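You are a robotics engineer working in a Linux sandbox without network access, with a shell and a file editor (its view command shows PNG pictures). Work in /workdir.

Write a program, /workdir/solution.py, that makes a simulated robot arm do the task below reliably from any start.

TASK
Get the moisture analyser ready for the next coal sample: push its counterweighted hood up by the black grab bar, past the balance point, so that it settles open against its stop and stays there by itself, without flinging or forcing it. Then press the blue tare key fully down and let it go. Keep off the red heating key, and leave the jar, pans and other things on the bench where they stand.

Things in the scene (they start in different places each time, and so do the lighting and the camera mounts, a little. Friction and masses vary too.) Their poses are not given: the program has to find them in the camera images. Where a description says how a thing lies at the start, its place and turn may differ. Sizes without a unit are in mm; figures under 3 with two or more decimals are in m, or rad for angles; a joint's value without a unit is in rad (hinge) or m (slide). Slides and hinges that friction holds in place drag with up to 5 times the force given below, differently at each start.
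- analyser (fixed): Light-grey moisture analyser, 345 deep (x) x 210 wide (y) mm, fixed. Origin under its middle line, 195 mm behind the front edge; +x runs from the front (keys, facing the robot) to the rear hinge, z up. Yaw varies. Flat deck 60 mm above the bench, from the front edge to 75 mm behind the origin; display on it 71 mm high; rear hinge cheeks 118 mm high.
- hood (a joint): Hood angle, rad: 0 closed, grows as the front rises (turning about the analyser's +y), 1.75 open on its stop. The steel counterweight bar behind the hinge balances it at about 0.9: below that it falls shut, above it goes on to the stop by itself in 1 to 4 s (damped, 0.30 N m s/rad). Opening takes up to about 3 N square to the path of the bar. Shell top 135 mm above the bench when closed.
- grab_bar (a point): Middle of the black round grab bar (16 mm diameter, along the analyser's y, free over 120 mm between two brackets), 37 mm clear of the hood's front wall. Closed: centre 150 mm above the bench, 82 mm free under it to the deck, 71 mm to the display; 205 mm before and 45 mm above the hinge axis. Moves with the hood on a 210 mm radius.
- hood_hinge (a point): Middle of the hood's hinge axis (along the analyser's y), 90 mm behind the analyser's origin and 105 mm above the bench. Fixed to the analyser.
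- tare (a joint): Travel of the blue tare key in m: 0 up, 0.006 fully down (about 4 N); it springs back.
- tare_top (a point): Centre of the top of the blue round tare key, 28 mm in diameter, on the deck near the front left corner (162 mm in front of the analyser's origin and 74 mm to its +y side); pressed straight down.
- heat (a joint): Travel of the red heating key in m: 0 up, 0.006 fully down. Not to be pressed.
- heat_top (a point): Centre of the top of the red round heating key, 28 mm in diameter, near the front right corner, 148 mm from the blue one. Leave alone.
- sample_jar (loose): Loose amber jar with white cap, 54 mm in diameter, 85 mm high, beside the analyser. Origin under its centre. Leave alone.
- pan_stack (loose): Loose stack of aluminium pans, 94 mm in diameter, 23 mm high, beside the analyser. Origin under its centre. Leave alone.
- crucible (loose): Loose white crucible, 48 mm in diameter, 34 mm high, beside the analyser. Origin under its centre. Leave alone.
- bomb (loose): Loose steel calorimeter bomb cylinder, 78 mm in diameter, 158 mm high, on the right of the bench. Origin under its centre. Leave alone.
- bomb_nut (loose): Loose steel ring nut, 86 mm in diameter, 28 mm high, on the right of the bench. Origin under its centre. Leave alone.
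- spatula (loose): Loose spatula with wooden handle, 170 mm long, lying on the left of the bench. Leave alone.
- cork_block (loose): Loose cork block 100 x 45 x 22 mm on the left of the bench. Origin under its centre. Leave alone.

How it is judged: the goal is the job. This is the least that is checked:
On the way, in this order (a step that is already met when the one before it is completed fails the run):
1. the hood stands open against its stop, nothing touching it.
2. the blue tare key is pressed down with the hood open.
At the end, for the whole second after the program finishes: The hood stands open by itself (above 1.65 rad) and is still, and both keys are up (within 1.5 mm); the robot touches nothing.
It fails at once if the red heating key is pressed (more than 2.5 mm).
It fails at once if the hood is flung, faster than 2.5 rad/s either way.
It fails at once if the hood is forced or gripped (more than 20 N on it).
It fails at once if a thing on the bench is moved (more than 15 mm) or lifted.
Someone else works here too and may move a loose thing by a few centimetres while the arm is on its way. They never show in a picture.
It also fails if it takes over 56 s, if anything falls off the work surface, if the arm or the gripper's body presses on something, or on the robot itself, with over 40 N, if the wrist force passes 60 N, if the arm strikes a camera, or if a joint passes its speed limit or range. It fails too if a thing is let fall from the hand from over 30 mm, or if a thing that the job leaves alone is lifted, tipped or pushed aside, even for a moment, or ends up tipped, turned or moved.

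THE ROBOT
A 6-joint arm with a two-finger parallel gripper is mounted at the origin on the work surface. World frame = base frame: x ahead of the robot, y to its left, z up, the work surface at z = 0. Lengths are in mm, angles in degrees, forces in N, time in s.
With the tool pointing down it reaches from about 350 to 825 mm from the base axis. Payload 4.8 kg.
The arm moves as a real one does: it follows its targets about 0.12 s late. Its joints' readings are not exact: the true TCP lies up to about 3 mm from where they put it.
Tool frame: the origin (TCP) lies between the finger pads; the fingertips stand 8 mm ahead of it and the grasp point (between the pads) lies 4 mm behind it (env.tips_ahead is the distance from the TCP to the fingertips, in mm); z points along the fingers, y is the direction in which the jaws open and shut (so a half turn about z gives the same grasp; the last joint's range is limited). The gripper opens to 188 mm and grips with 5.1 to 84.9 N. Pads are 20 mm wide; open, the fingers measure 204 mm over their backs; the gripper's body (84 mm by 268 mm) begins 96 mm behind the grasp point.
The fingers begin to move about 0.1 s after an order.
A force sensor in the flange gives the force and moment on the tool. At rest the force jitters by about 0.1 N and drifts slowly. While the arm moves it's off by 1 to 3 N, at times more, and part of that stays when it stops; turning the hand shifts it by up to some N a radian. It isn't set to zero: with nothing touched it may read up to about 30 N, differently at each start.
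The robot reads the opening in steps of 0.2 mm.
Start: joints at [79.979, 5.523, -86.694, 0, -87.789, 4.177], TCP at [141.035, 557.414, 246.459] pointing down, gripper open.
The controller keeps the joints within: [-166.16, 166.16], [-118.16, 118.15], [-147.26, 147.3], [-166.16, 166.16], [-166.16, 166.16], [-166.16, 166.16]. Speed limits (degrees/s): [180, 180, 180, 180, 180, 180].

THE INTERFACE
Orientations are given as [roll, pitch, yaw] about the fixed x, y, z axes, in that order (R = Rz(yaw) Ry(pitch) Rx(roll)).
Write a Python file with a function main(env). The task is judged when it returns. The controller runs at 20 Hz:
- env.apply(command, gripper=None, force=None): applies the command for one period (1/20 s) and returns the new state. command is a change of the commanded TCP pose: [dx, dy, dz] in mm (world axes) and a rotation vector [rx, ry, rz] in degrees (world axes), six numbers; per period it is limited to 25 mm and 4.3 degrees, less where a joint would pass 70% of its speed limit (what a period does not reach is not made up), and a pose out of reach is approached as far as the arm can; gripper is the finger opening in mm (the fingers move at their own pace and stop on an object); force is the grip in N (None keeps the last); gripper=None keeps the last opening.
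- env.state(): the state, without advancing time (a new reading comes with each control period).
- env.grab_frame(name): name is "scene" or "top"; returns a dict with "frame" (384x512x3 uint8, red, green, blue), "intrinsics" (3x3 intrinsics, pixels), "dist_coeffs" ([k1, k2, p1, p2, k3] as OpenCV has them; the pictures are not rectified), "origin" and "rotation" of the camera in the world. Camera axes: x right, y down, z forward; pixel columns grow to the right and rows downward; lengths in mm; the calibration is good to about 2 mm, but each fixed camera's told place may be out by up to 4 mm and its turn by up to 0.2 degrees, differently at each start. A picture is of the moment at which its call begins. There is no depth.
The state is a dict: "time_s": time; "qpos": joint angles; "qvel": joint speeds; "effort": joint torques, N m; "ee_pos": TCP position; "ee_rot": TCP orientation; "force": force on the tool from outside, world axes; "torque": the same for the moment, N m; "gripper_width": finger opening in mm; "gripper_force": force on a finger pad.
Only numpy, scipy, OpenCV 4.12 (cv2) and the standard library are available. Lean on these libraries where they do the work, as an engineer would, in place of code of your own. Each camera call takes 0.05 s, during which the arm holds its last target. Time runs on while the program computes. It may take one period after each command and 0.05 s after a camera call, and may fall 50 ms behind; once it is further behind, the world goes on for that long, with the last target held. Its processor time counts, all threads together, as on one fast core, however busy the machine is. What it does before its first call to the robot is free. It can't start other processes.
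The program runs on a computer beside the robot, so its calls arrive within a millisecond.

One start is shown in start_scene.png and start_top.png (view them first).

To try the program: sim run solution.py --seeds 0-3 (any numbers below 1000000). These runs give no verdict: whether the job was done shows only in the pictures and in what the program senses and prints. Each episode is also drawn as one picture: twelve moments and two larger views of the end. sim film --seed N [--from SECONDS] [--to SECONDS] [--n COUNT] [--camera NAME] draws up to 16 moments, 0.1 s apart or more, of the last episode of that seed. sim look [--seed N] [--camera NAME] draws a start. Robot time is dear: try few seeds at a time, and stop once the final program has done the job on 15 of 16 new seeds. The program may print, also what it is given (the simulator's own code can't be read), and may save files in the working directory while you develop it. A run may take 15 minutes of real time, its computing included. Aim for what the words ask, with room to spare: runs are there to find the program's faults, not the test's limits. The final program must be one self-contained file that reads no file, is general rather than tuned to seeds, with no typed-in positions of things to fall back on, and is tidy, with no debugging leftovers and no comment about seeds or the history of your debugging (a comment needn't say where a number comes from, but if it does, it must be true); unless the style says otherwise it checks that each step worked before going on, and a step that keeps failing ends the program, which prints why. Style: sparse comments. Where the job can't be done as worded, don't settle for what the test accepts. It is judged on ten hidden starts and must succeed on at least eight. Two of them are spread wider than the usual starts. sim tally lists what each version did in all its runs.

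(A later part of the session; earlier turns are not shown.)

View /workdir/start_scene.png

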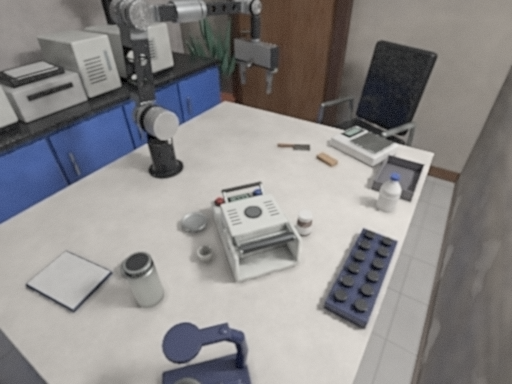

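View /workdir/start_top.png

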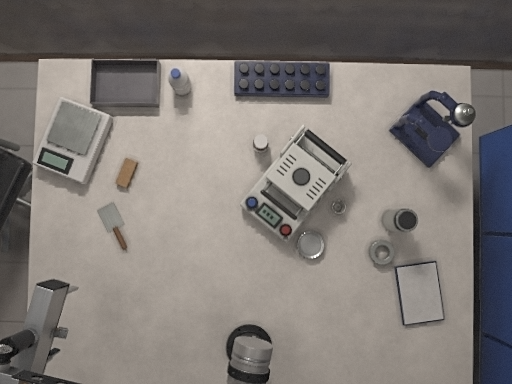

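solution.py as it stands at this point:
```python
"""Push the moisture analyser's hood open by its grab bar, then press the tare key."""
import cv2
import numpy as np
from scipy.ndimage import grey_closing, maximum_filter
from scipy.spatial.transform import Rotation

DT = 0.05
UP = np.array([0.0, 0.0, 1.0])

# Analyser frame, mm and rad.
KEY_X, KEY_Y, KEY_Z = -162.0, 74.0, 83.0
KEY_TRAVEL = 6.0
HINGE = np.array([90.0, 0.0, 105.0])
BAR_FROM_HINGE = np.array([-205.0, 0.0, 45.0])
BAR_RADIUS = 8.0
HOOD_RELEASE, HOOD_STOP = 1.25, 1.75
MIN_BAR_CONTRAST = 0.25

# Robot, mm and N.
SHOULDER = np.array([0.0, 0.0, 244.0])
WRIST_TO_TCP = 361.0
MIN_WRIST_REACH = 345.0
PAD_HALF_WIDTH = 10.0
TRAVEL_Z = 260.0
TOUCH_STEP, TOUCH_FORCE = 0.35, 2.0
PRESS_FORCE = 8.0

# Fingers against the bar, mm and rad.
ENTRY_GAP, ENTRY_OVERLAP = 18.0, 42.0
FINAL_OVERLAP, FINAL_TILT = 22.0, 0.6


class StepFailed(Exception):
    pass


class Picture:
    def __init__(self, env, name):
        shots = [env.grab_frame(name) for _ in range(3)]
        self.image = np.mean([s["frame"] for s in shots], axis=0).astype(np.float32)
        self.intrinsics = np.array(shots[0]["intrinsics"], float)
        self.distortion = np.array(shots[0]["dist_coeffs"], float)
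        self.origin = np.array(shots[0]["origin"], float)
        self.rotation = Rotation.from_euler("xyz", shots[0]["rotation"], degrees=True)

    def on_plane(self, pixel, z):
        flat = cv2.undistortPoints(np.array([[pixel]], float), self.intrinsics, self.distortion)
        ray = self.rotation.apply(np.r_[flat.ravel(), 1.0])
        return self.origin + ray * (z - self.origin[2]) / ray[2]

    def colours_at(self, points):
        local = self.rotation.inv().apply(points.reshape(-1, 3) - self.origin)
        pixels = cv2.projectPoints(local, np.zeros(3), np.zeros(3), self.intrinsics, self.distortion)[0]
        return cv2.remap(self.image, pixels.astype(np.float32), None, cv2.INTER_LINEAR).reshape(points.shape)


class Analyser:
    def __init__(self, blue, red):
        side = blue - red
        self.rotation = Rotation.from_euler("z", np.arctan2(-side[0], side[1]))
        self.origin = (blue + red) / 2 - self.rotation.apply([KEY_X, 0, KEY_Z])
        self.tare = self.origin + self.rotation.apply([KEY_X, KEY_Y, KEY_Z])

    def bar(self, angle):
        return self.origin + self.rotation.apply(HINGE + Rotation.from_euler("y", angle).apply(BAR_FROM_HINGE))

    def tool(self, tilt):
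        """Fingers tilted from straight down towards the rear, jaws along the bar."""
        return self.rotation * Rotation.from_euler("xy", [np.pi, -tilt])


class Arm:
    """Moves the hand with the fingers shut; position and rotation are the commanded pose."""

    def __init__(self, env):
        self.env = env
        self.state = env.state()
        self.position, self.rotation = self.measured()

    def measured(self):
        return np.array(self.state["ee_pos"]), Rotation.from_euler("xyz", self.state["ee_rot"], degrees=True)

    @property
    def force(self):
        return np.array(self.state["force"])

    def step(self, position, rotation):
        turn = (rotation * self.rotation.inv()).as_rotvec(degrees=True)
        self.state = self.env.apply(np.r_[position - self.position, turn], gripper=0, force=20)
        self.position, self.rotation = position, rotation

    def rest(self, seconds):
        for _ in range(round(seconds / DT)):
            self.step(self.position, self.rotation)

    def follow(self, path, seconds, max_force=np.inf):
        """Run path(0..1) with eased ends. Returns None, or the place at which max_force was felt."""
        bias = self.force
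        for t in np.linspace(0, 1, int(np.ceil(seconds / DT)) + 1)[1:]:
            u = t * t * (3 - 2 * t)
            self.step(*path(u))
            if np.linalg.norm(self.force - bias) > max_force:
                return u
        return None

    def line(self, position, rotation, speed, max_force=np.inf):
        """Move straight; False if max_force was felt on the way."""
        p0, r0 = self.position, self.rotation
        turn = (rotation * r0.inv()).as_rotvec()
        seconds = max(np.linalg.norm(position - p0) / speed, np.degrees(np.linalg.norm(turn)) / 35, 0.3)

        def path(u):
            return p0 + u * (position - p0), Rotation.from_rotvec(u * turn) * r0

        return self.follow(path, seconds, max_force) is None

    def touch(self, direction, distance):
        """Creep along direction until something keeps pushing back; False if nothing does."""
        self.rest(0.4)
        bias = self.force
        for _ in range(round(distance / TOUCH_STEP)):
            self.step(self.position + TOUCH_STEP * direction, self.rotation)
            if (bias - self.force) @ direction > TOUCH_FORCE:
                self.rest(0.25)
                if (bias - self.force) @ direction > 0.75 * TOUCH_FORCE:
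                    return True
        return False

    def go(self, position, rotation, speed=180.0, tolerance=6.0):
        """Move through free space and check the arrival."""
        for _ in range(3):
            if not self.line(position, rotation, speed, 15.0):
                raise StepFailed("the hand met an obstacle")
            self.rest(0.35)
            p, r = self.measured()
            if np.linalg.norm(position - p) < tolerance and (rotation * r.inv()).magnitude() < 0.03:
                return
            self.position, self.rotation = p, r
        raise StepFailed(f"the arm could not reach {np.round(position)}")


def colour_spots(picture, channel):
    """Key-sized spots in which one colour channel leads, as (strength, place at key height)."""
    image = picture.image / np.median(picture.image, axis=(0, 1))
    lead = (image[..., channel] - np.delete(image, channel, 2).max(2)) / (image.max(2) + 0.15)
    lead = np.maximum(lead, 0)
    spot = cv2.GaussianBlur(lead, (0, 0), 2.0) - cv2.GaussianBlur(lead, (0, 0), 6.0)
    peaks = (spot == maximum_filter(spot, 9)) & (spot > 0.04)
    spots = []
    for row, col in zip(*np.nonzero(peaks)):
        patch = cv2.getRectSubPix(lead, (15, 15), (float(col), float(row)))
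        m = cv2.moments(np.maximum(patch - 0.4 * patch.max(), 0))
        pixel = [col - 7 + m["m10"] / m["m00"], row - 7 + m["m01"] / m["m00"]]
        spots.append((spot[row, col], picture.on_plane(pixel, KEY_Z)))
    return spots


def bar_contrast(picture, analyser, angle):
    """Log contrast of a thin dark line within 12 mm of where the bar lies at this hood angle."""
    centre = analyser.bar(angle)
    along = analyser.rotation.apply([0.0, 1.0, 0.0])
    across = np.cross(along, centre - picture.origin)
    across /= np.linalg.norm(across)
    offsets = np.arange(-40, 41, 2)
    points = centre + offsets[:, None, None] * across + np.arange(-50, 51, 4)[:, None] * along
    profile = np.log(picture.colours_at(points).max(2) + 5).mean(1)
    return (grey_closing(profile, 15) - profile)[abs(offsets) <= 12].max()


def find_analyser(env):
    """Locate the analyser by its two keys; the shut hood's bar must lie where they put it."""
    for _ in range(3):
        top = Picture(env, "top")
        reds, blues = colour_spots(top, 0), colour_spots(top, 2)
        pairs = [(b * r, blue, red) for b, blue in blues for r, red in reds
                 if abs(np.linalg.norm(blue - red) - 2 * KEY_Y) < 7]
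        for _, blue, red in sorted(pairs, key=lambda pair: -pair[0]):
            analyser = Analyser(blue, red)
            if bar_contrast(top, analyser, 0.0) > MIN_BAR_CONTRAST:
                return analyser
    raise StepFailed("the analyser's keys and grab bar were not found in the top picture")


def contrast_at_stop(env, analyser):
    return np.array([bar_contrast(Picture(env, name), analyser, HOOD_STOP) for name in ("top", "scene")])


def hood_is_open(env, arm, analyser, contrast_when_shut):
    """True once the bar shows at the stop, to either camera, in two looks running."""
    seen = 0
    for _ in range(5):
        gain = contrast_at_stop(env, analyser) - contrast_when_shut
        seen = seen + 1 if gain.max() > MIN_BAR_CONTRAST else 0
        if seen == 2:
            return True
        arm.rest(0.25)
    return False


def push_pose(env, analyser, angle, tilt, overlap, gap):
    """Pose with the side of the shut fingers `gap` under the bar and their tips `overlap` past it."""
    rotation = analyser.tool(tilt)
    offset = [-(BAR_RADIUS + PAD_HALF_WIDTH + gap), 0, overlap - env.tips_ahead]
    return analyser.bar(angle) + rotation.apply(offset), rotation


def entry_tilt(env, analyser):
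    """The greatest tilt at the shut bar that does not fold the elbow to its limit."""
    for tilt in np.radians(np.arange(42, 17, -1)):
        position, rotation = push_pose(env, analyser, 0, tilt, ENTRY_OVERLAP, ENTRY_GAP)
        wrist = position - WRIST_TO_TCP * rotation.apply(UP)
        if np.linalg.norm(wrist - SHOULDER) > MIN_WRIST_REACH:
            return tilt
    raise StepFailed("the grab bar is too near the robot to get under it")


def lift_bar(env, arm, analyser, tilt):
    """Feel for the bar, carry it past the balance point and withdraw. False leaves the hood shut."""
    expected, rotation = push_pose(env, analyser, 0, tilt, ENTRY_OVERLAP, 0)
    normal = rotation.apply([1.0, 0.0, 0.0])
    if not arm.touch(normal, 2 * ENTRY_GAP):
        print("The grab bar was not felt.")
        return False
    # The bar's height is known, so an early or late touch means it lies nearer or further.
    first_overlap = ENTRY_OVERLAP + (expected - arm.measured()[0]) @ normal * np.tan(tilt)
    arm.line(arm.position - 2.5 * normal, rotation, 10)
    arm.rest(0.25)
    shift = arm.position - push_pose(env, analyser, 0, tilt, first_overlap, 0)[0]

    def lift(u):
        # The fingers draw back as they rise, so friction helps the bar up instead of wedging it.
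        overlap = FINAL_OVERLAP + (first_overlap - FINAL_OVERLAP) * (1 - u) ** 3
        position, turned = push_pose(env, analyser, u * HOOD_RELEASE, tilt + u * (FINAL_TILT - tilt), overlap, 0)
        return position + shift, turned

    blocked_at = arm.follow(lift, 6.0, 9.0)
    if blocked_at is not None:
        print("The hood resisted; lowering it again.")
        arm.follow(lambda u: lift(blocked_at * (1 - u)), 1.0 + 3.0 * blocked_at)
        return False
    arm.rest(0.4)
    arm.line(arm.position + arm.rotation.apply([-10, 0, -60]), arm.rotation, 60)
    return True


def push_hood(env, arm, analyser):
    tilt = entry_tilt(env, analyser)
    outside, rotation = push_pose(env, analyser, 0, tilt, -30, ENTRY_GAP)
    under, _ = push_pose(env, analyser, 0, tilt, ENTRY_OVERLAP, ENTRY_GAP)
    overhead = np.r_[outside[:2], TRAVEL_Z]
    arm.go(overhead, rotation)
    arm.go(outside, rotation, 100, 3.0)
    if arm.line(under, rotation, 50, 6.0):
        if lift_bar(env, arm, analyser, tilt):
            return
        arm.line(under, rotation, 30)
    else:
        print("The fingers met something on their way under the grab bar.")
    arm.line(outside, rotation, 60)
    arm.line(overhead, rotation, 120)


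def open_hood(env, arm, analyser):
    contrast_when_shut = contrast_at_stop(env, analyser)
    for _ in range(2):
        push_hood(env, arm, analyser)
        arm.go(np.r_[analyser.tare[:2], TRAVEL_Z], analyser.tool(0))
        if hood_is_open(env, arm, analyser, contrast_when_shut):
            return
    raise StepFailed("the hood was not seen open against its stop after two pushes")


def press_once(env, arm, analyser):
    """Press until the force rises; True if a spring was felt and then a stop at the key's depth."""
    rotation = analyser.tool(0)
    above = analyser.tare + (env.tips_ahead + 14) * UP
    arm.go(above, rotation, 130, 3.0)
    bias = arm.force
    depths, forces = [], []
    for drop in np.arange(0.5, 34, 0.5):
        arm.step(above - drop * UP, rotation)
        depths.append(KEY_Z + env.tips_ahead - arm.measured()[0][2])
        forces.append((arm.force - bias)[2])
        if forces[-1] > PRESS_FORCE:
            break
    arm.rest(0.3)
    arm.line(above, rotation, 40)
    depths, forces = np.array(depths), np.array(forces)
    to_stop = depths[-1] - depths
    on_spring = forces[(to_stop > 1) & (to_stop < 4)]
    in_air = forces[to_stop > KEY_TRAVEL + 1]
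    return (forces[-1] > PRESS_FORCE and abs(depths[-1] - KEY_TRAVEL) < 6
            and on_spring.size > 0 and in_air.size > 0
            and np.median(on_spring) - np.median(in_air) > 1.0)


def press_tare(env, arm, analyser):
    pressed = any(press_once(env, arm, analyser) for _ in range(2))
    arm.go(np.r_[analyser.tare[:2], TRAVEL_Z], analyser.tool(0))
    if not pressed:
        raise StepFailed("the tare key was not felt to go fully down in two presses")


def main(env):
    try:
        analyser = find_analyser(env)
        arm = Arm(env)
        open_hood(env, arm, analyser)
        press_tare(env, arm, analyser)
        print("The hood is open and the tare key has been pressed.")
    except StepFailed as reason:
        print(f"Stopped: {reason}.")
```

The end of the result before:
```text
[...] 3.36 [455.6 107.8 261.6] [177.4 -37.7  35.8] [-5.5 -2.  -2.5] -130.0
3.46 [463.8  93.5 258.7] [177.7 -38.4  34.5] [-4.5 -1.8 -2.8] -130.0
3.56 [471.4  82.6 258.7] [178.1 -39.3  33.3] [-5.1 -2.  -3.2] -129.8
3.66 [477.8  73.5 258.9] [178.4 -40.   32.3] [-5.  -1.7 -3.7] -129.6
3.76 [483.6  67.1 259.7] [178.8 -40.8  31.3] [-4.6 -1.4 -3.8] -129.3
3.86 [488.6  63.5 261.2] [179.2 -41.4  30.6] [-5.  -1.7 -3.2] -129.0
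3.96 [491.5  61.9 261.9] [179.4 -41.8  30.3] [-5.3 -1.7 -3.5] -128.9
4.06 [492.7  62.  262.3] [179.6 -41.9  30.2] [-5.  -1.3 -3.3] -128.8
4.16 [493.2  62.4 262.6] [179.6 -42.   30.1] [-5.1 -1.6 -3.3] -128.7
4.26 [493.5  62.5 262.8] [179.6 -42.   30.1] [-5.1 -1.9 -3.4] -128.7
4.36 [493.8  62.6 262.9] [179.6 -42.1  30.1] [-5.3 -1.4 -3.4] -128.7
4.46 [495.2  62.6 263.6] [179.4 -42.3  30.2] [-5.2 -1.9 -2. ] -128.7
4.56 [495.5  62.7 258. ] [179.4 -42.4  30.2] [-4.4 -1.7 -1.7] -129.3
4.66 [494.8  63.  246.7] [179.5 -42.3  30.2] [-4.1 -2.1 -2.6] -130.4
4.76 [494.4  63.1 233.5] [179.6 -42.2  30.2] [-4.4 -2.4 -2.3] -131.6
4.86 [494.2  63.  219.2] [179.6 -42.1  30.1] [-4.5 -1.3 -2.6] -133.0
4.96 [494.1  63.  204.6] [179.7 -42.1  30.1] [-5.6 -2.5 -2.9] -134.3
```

```bash
cd /workdir; python3 - <<'E'
s=open('solution.py').read()
s=s.replace('''    arm.line(arm.position - 2.5 * normal, rotation, 10)
    arm.rest(0.25)
    shift = arm.position - push_pose(env, analyser, 0, tilt, first_overlap, 0)[0]''','''    shift = arm.position - TOUCH_OVERRUN * normal - push_pose(env, analyser, 0, tilt, first_overlap, 0)[0]''')
s=s.replace("TOUCH_STEP, TOUCH_FORCE = 0.35, 2.0","TOUCH_STEP, TOUCH_OVERRUN, TOUCH_FORCE = 0.35, 2.0, 2.0")
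s=s.replace('''    def follow(self, path, seconds, max_force=np.inf):''','''    def follow(self, path, seconds, max_force=np.inf, bias=None):''')
s=s.replace('''felt."""
        bias = self.force
        for t''','''felt."""
        bias = self.force if bias is None else bias
        for t''')
s=s.replace('''    def touch(self, direction, distance):''','''    def touch(self, direction, distance, bias):''').replace('''        self.rest(0.4)
        bias = self.force
        for _ in range(round(distance''','''        for _ in range(round(distance''')
s=s.replace('''    if not arm.touch(normal, 2 * ENTRY_GAP):''','''    arm.rest(0.4)
    bias = arm.force
    if not arm.touch(normal, 2 * ENTRY_GAP, bias):''').replace("arm.follow(lift, 6.0, 9.0)","arm.follow(lift, 6.0, 12.0, bias)")
open('solution.py','w').write(s)
E
sed -n '160,300p' solution.py; sim run solution.py --seeds 200-205
```

```text
    across = np.cross(along, centre - picture.origin)
    across /= np.linalg.norm(across)
    offsets = np.arange(-40, 41, 2)
    points = centre + offsets[:, None, None] * across + np.arange(-50, 51, 4)[:, None] * along
    profile = np.log(picture.colours_at(points).max(2) + 5).mean(1)
    return (grey_closing(profile, 15) - profile)[abs(offsets) <= 12].max()


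def find_analyser(env):
    """Locate the analyser by its two keys; the shut hood's bar must lie where they put it."""
    for _ in range(3):
        top = Picture(env, "top")
        reds, blues = colour_spots(top, 0), colour_spots(top, 2)
        pairs = [(b * r, blue, red) for b, blue in blues for r, red in reds
                 if abs(np.linalg.norm(blue - red) - 2 * KEY_Y) < 7]
        for _, blue, red in sorted(pairs, key=lambda pair: -pair[0]):
            analyser = Analyser(blue, red)
            if bar_contrast(top, analyser, 0.0) > MIN_BAR_CONTRAST:
                return analyser
    raise StepFailed("the analyser's keys and grab bar were not found in the top picture")


def contrast_at_stop(env, analyser):
    return np.array([bar_contrast(Picture(env, name), analyser, HOOD_STOP) for name in ("top", "scene")])


def hood_is_open(env, arm, analyser, contrast_when_shut):
    """True once the bar shows at the stop, to either camera, in two looks running."""
    seen = 0
    for _ in range(5):
        gain = contrast_at_stop(env, analyser) - contrast_when_shut
        seen = seen + 1 if gain.max() > MIN_BAR_CONTRAST else 0
        if seen == 2:
            return True
        arm.rest(0.25)
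    return False


def push_pose(env, analyser, angle, tilt, overlap, gap):
    """Pose with the side of the shut fingers `gap` under the bar and their tips `overlap` past it."""
    rotation = analyser.tool(tilt)
    offset = [-(BAR_RADIUS + PAD_HALF_WIDTH + gap), 0, overlap - env.tips_ahead]
    return analyser.bar(angle) + rotation.apply(offset), rotation


def entry_tilt(env, analyser):
    """The greatest tilt at the shut bar that does not fold the elbow to its limit."""
    for tilt in np.radians(np.arange(42, 17, -1)):
        position, rotation = push_pose(env, analyser, 0, tilt, ENTRY_OVERLAP, ENTRY_GAP)
        wrist = position - WRIST_TO_TCP * rotation.apply(UP)
        if np.linalg.norm(wrist - SHOULDER) > MIN_WRIST_REACH:
            return tilt
    raise StepFailed("the grab bar is too near the robot to get under it")


def lift_bar(env, arm, analyser, tilt):
    """Feel for the bar, carry it past the balance point and withdraw. False leaves the hood shut."""
    expected, rotation = push_pose(env, analyser, 0, tilt, ENTRY_OVERLAP, 0)
    normal = rotation.apply([1.0, 0.0, 0.0])
    arm.rest(0.4)
    bias = arm.force
    if not arm.touch(normal, 2 * ENTRY_GAP, bias):
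        print("The grab bar was not felt.")
        return False
    # The bar's height is known, so an early or late touch means it lies nearer or further.
    first_overlap = ENTRY_OVERLAP + (expected - arm.measured()[0]) @ normal * np.tan(tilt)
    shift = arm.position - TOUCH_OVERRUN * normal - push_pose(env, analyser, 0, tilt, first_overlap, 0)[0]

    def lift(u):
        # The fingers draw back as they rise, so friction helps the bar up instead of wedging it.
        overlap = FINAL_OVERLAP + (first_overlap - FINAL_OVERLAP) * (1 - u) ** 3
        position, turned = push_pose(env, analyser, u * HOOD_RELEASE, tilt + u * (FINAL_TILT - tilt), overlap, 0)
        return position + shift, turned

    blocked_at = arm.follow(lift, 6.0, 12.0, bias)
    if blocked_at is not None:
        print("The hood resisted; lowering it again.")
        arm.follow(lambda u: lift(blocked_at * (1 - u)), 1.0 + 3.0 * blocked_at)
        return False
    arm.rest(0.4)
    arm.line(arm.position + arm.rotation.apply([-10, 0, -60]), arm.rotation, 60)
    return True


def push_hood(env, arm, analyser):
    tilt = entry_tilt(env, analyser)
    outside, rotation = push_pose(env, analyser, 0, tilt, -30, ENTRY_GAP)
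    under, _ = push_pose(env, analyser, 0, tilt, ENTRY_OVERLAP, ENTRY_GAP)
    overhead = np.r_[outside[:2], TRAVEL_Z]
    arm.go(overhead, rotation)
    arm.go(outside, rotation, 100, 3.0)
    if arm.line(under, rotation, 50, 6.0):
        if lift_bar(env, arm, analyser, tilt):
            return
        arm.line(under, rotation, 30)
    else:
        print("The fingers met something on their way under the grab bar.")
    arm.line(outside, rotation, 60)
    arm.line(overhead, rotation, 120)


def open_hood(env, arm, analyser):
    contrast_when_shut = contrast_at_stop(env, analyser)
    for _ in range(2):
        push_hood(env, arm, analyser)
        arm.go(np.r_[analyser.tare[:2], TRAVEL_Z], analyser.tool(0))
        if hood_is_open(env, arm, analyser, contrast_when_shut):
            return
    raise StepFailed("the hood was not seen open against its stop after two pushes")


def press_once(env, arm, analyser):
    """Press until the force rises; True if a spring was felt and then a stop at the key's depth."""
    rotation = analyser.tool(0)
    above = analyser.tare + (env.tips_ahead + 14) * UP
    arm.go(above, rotation, 130, 3.0)
    bias = arm.force
    depths, forces = [], []
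    for drop in np.arange(0.5, 34, 0.5):
        arm.step(above - drop * UP, rotation)
        depths.append(KEY_Z + env.tips_ahead - arm.measured()[0][2])
        forces.append((arm.force - bias)[2])
        if forces[-1] > PRESS_FORCE:
            break
    arm.rest(0.3)
    arm.line(above, rotation, 40)
    depths, forces = np.array(depths), np.array(forces)
    to_stop = depths[-1] - depths
    on_spring = forces[(to_stop > 1) & (to_stop < 4)]
    in_air = forces[to_stop > KEY_TRAVEL + 1]
    return (forces[-1] > PRESS_FORCE and abs(depths[-1] - KEY_TRAVEL) < 6
            and on_spring.size > 0 and in_air.size > 0
            and np.median(on_spring) - np.median(in_air) > 1.0)


def press_tare(env, arm, analyser):
    pressed = any(press_once(env, arm, analyser) for _ in range(2))
    arm.go(np.r_[analyser.tare[:2], TRAVEL_Z], analyser.tool(0))
    if not pressed:
        raise StepFailed("the tare key was not felt to go fully down in two presses")

seed 200: ran (28.15 s)
  peaks (forces smoothed over 0.04 s; joint_speed as a share of its limit): {'wrist_N': 12.65, 'joint_speed': 0.22}
  printed:
    The hood is open and the tare key has been pressed.
seed 201: ran (28.55 s)
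  peaks (forces smoothed over 0.04 s; joint_speed as a share of its limit): {'wrist_N': 13.31, 'joint_speed': 0.28}
  printed:
    The hood is open and the tare key has been pressed.
seed 202: ran (28.15 s)
  peaks (forces smoothed over 0.04 s; joint_speed as a share of its limit): {'wrist_N': 11.65, 'joint_speed': 0.22}
  printed:
    The hood is open and the tare key has been pressed.
seed 203: ran (28.25 s)
  peaks (forces smoothed over 0.04 s; joint_speed as a share of its limit): {'wrist_N': 11.61, 'joint_speed': 0.2}
  printed:
    The hood is open and the tare key has been pressed.
seed 204: ran (27.15 s)
  peaks (forces smoothed over 0.04 s; joint_speed as a share of its limit): {'wrist_N': 11.36, 'joint_speed': 0.21}
  printed:
    The hood is open and the tare key has been pressed.
seed 205: ran (28.85 s)
  peaks (forces smoothed over 0.04 s; joint_speed as a share of its limit): {'wrist_N': 11.45, 'joint_speed': 0.23}
  printed:
    The hood is open and the tare key has been pressed.
seed 200 drawn, picture: /workdir/pics/film_28_200.png
seed 201 drawn, picture: /workdir/pics/film_28_201.png
seed 202 drawn, picture: /workdir/pics/film_28_202.png
seed 203 drawn, picture: /workdir/pics/film_28_203.png
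seed 204 drawn, picture: /workdir/pics/film_28_204.png
seed 205 drawn, picture: /workdir/pics/film_28_205.png
6 run
```

```bash
cd /workdir; sim run solution.py --seeds 206-215 | grep -v drawn; sim tally; python3 -c "
import cv2,glob,numpy as np
for k,r in enumerate((range(200,208),range(208,216))):
    im=[]
    for s in r:
        f=cv2.imread(glob.glob(f'pics/film_*_{s}.png')[0]); im.append(np.hstack([f[675:1125,130:500],f[675:1125,700:1150]]))
    cv2.imwrite(f'pics/end{k}.png',np.vstack([np.hstack(im[i:i+2]) for i in range(0,8,2)]))"
```

View /workdir/pics/end0.png

View /workdir/pics/end1.png

```text
seed 206: ran (28.7 s)
  peaks (forces smoothed over 0.04 s; joint_speed as a share of its limit): {'wrist_N': 13.6, 'joint_speed': 0.29}
  printed:
    The hood is open and the tare key has been pressed.
seed 207: ran (28.85 s)
  peaks (forces smoothed over 0.04 s; joint_speed as a share of its limit): {'wrist_N': 11.06, 'joint_speed': 0.22}
  printed:
    The hood is open and the tare key has been pressed.
seed 208: ran (28.55 s)
  peaks (forces smoothed over 0.04 s; joint_speed as a share of its limit): {'wrist_N': 13.77, 'joint_speed': 0.26}
  printed:
    The hood is open and the tare key has been pressed.
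seed 209: ran (28.2 s)
  peaks (forces smoothed over 0.04 s; joint_speed as a share of its limit): {'wrist_N': 11.75, 'joint_speed': 0.22}
  printed:
    The hood is open and the tare key has been pressed.
seed 210: ran (29.25 s)
  peaks (forces smoothed over 0.04 s; joint_speed as a share of its limit): {'wrist_N': 13.77, 'joint_speed': 0.31}
  printed:
    The hood is open and the tare key has been pressed.
seed 211: ran (28.9 s)
  peaks (forces smoothed over 0.04 s; joint_speed as a share of its limit): {'wrist_N': 10.05, 'joint_speed': 0.22}
  printed:
    The hood is open and the tare key has been pressed.
seed 212: ran (28.4 s)
  peaks (forces smoothed over 0.04 s; joint_speed as a share of its limit): {'wrist_N': 10.52, 'joint_speed': 0.22}
  printed:
    The hood is open and the tare key has been pressed.
seed 213: ran (28.5 s)
  peaks (forces smoothed over 0.04 s; joint_speed as a share of its limit): {'wrist_N': 10.99, 'joint_speed': 0.23}
  printed:
    The hood is open and the tare key has been pressed.
seed 214: ran (29.55 s)
  peaks (forces smoothed over 0.04 s; joint_speed as a share of its limit): {'wrist_N': 13.79, 'joint_speed': 0.4}
  printed:
    The hood is open and the tare key has been pressed.
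seed 215: ran (29.55 s)
  peaks (forces smoothed over 0.04 s; joint_speed as a share of its limit): {'wrist_N': 13.75, 'joint_speed': 0.36}
  printed:
    The hood is open and the tare key has been pressed.
10 run
version 1, probe.py: 8 runs, on seeds 0-7; peak wrist force 0 N, highest fall 0 mm, largest shift of a thing to be left alone 0 mm
version 2, probe2.py: 1 runs, on seeds 1; peak wrist force 2 N, highest fall 0 mm, largest shift of a thing to be left alone 0 mm
version 3, dbg.py: 1 runs, on seeds 3; peak wrist force 12 N, highest fall 0 mm, largest shift of a thing to be left alone 0 mm
version 4, dbg.py: 1 runs, on seeds 4; peak wrist force 14 N, highest fall 0 mm, largest shift of a thing to be left alone 0 mm
version 5, dbg.py: 4 runs, on seeds 100-103; peak wrist force 14 N, highest fall 0 mm, largest shift of a thing to be left alone 0 mm
version 6, dbg.py: 1 runs, on seeds 5; peak wrist force 12 N, highest fall 0 mm, largest shift of a thing to be left alone 0 mm
version 7, dbg.py: 1 runs, on seeds 5; peak wrist force 11 N, highest fall 0 mm, largest shift of a thing to be left alone 0 mm
version 8, dbg.py: 1 runs, on seeds 5; peak wrist force 11 N, highest fall 0 mm, largest shift of a thing to be left alone 0 mm
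version 9, dbg.py: 1 runs, on seeds 5; peak wrist force 13 N, highest fall 0 mm, largest shift of a thing to be left alone 0 mm
version 10, dbg.py: 1 runs, on seeds 5; peak wrist force 11 N, highest fall 0 mm, largest shift of a thing to be left alone 0 mm
version 11, dbg.py: 2 runs, on seeds 1-2; peak wrist force 13 N, highest fall 0 mm, largest shift of a thing to be left alone 0 mm
version 12, solution.py as it stands: 16 runs, on seeds 200-215; peak wrist force 14 N, highest fall 0 mm, largest shift of a thing to be left alone 0 mm
```

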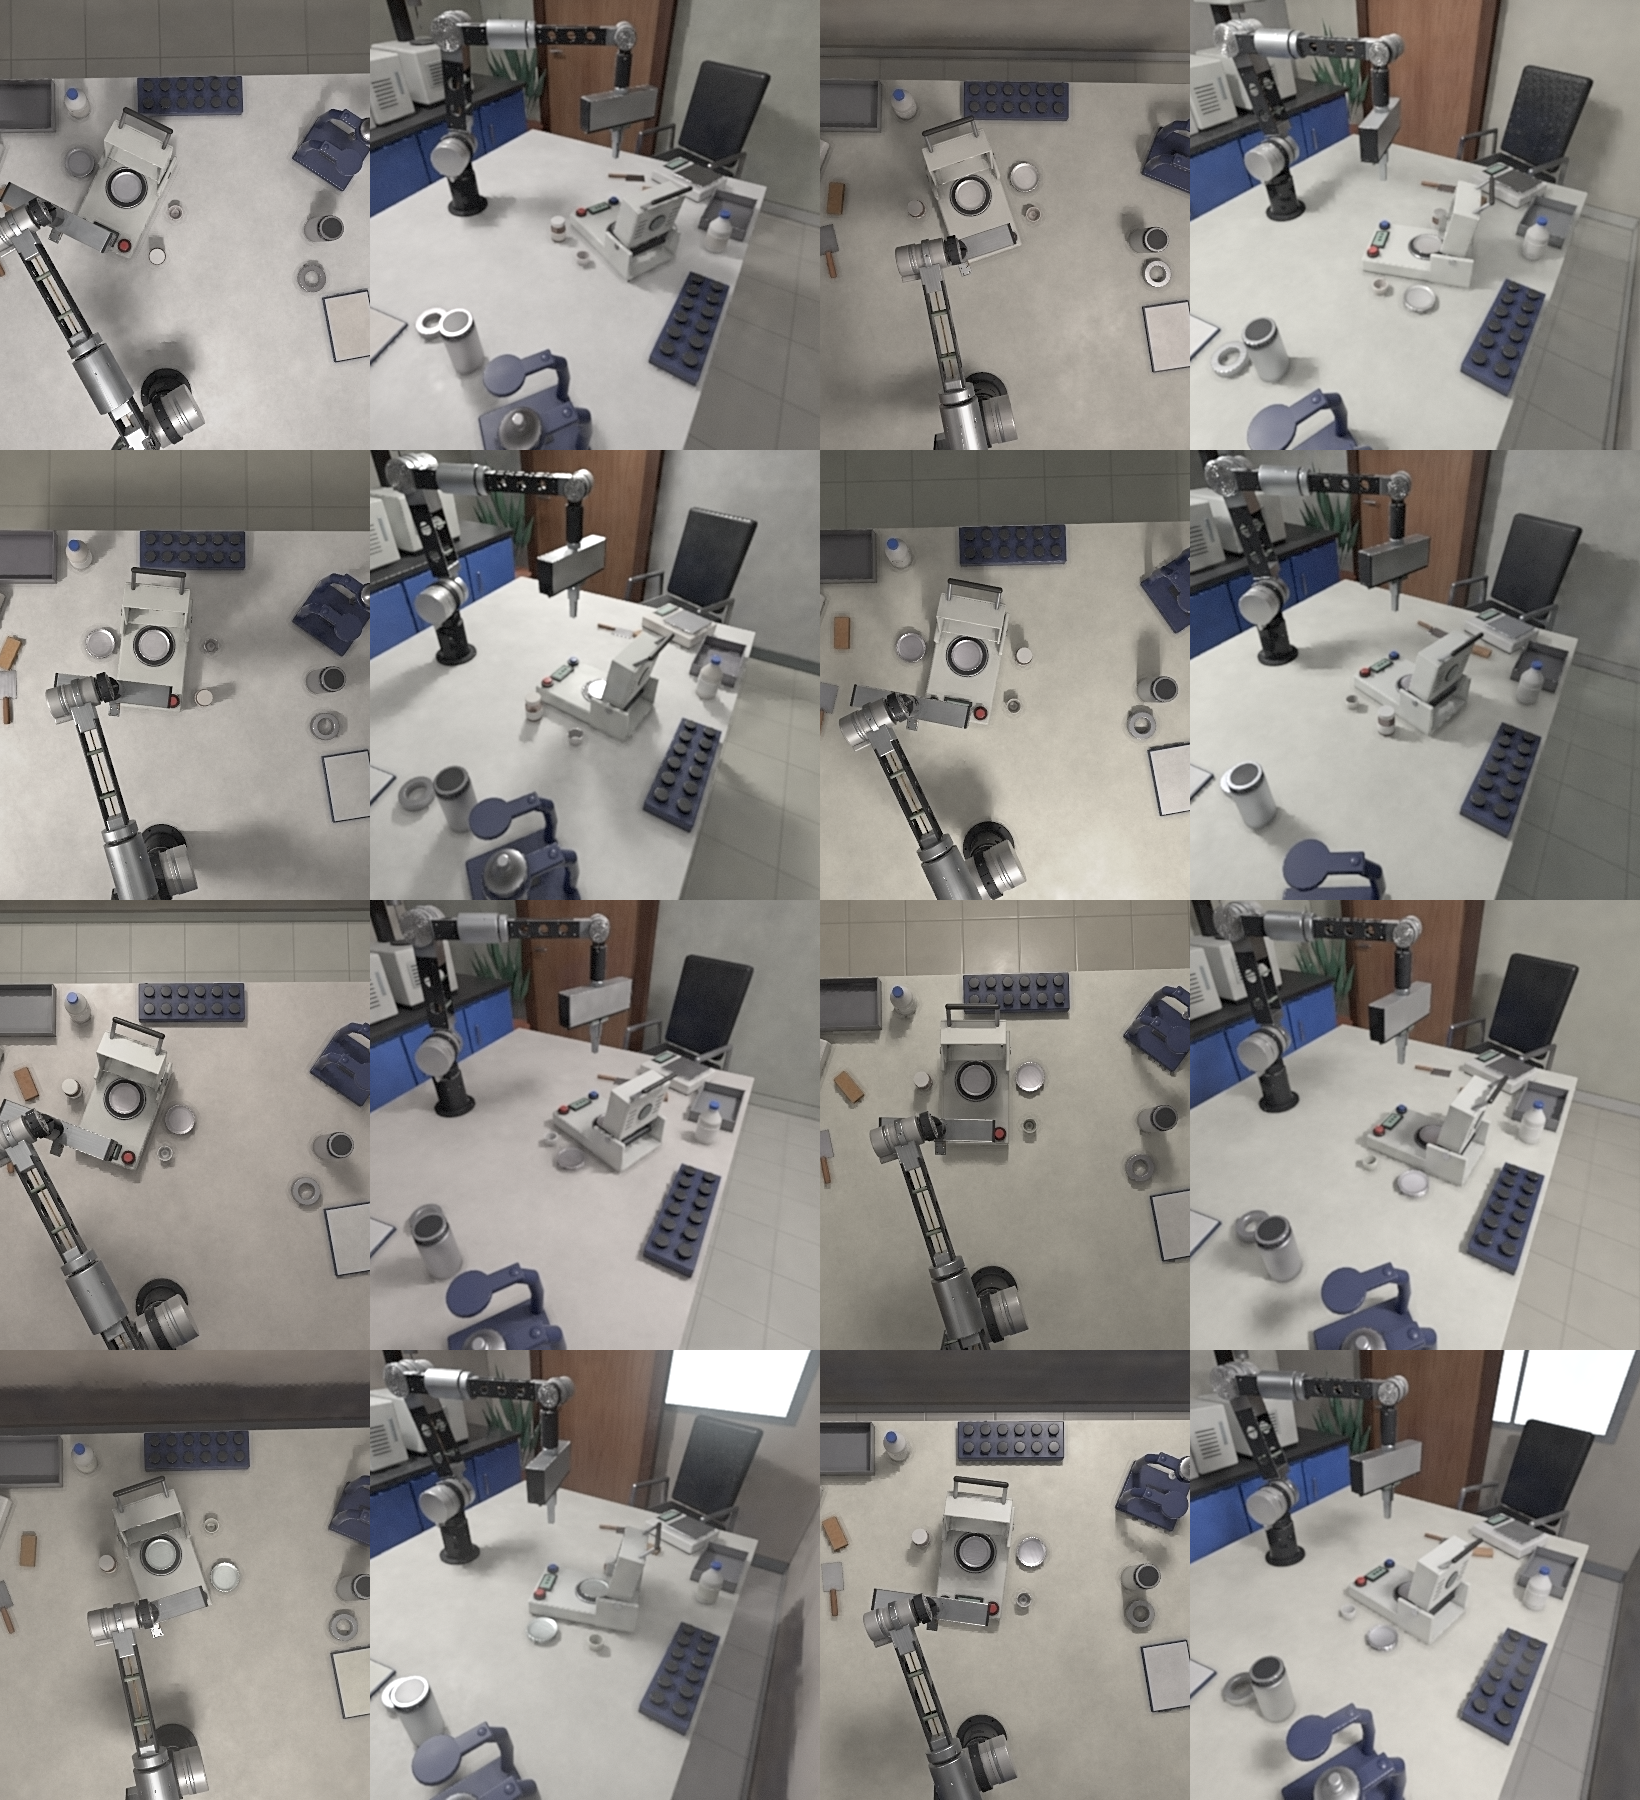

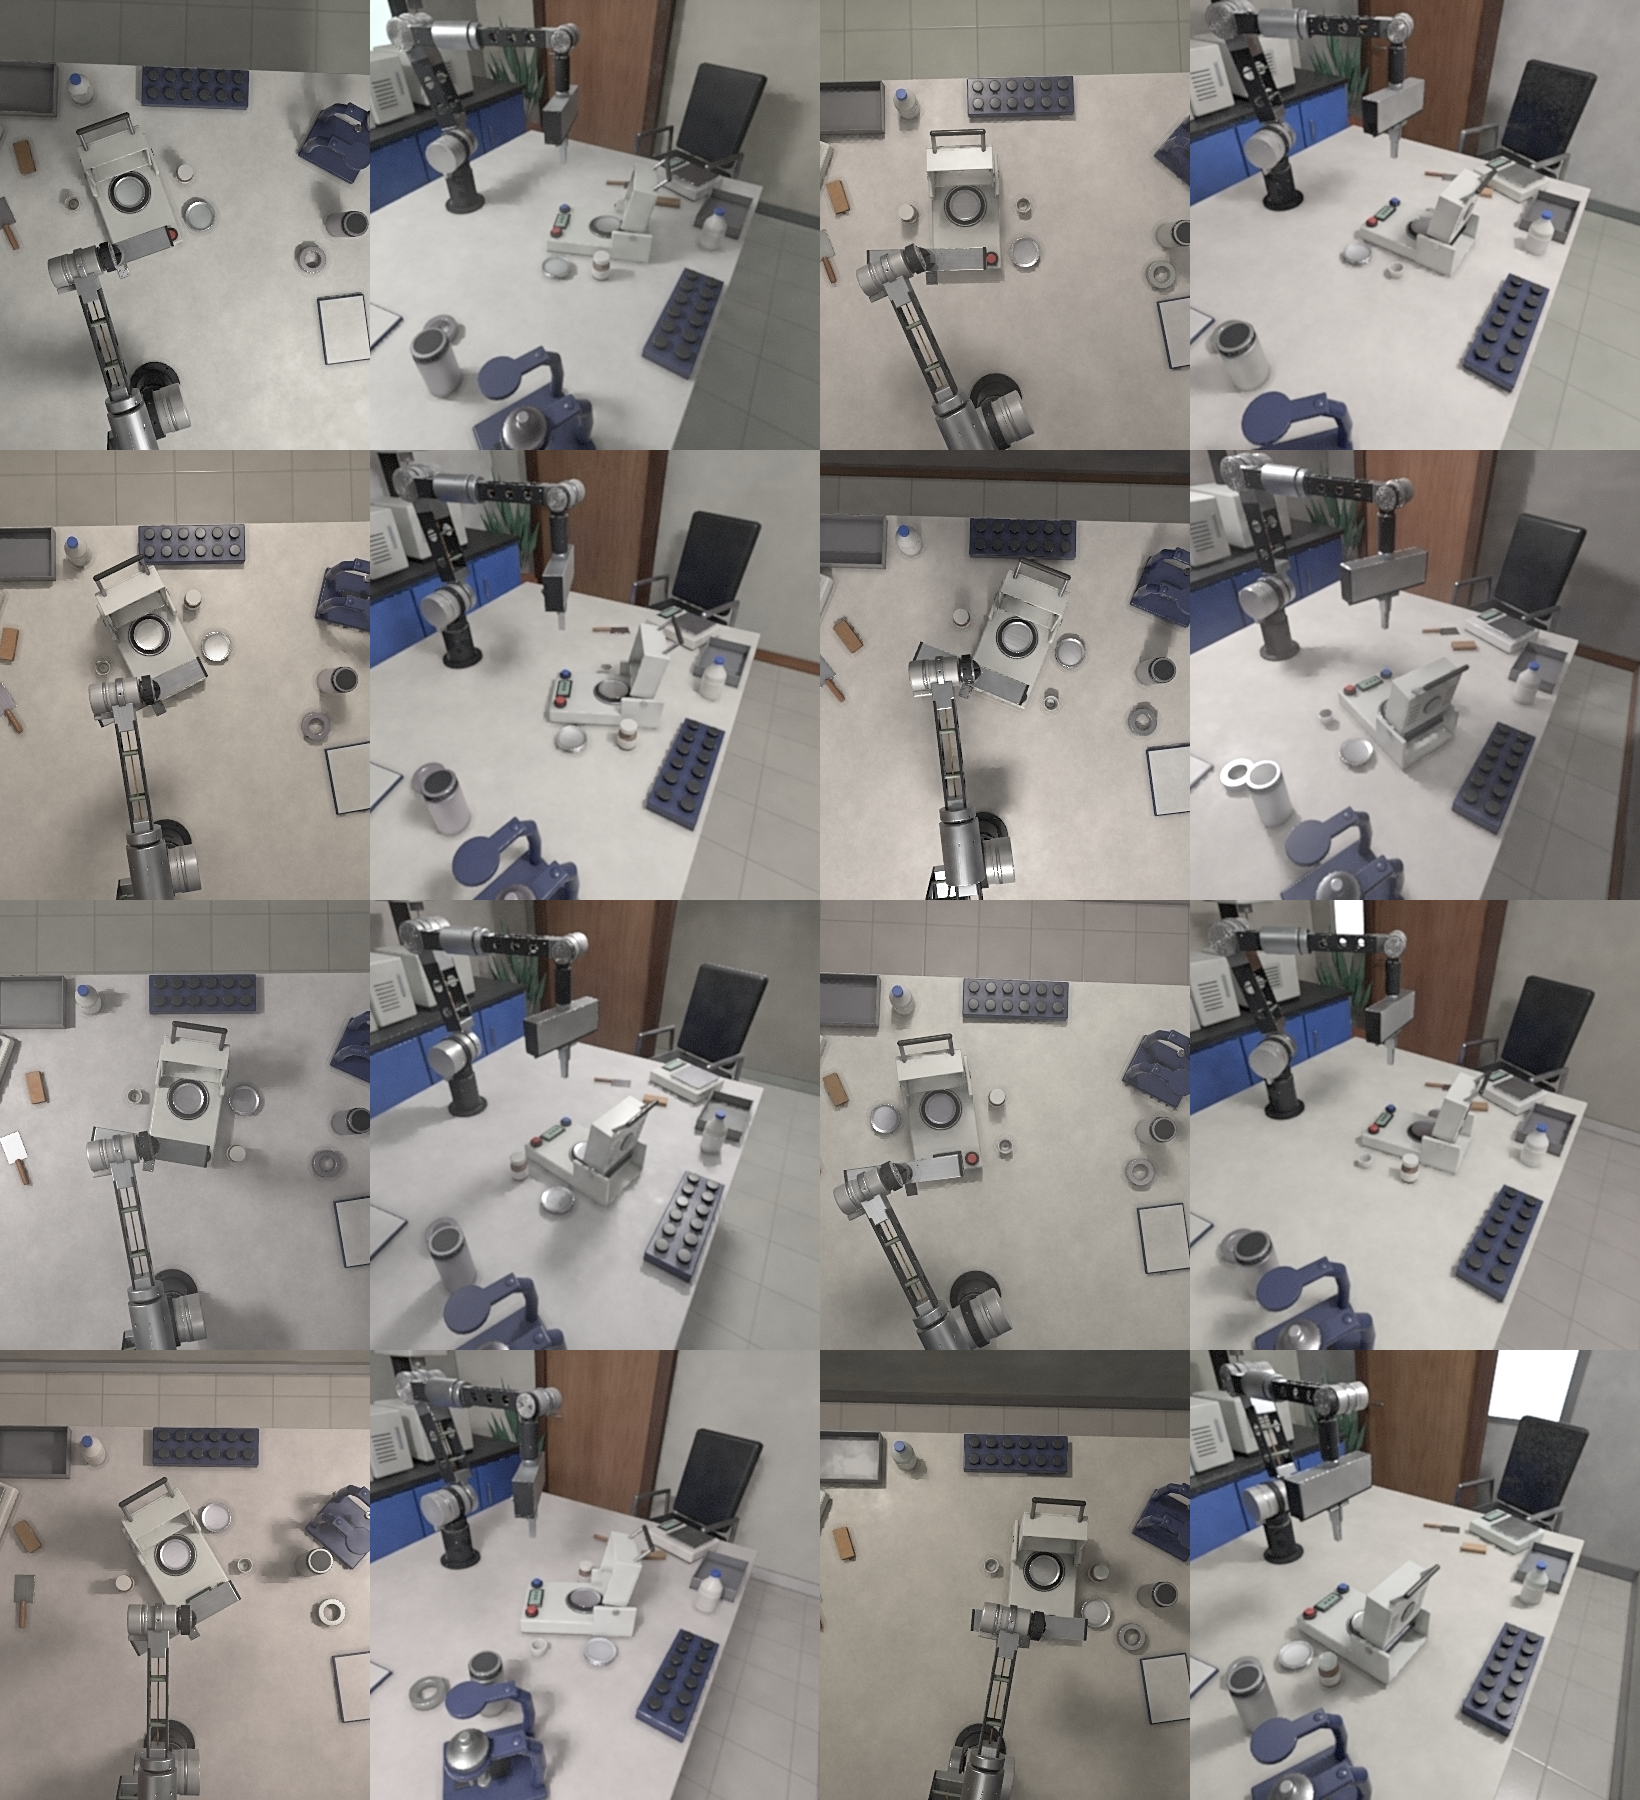

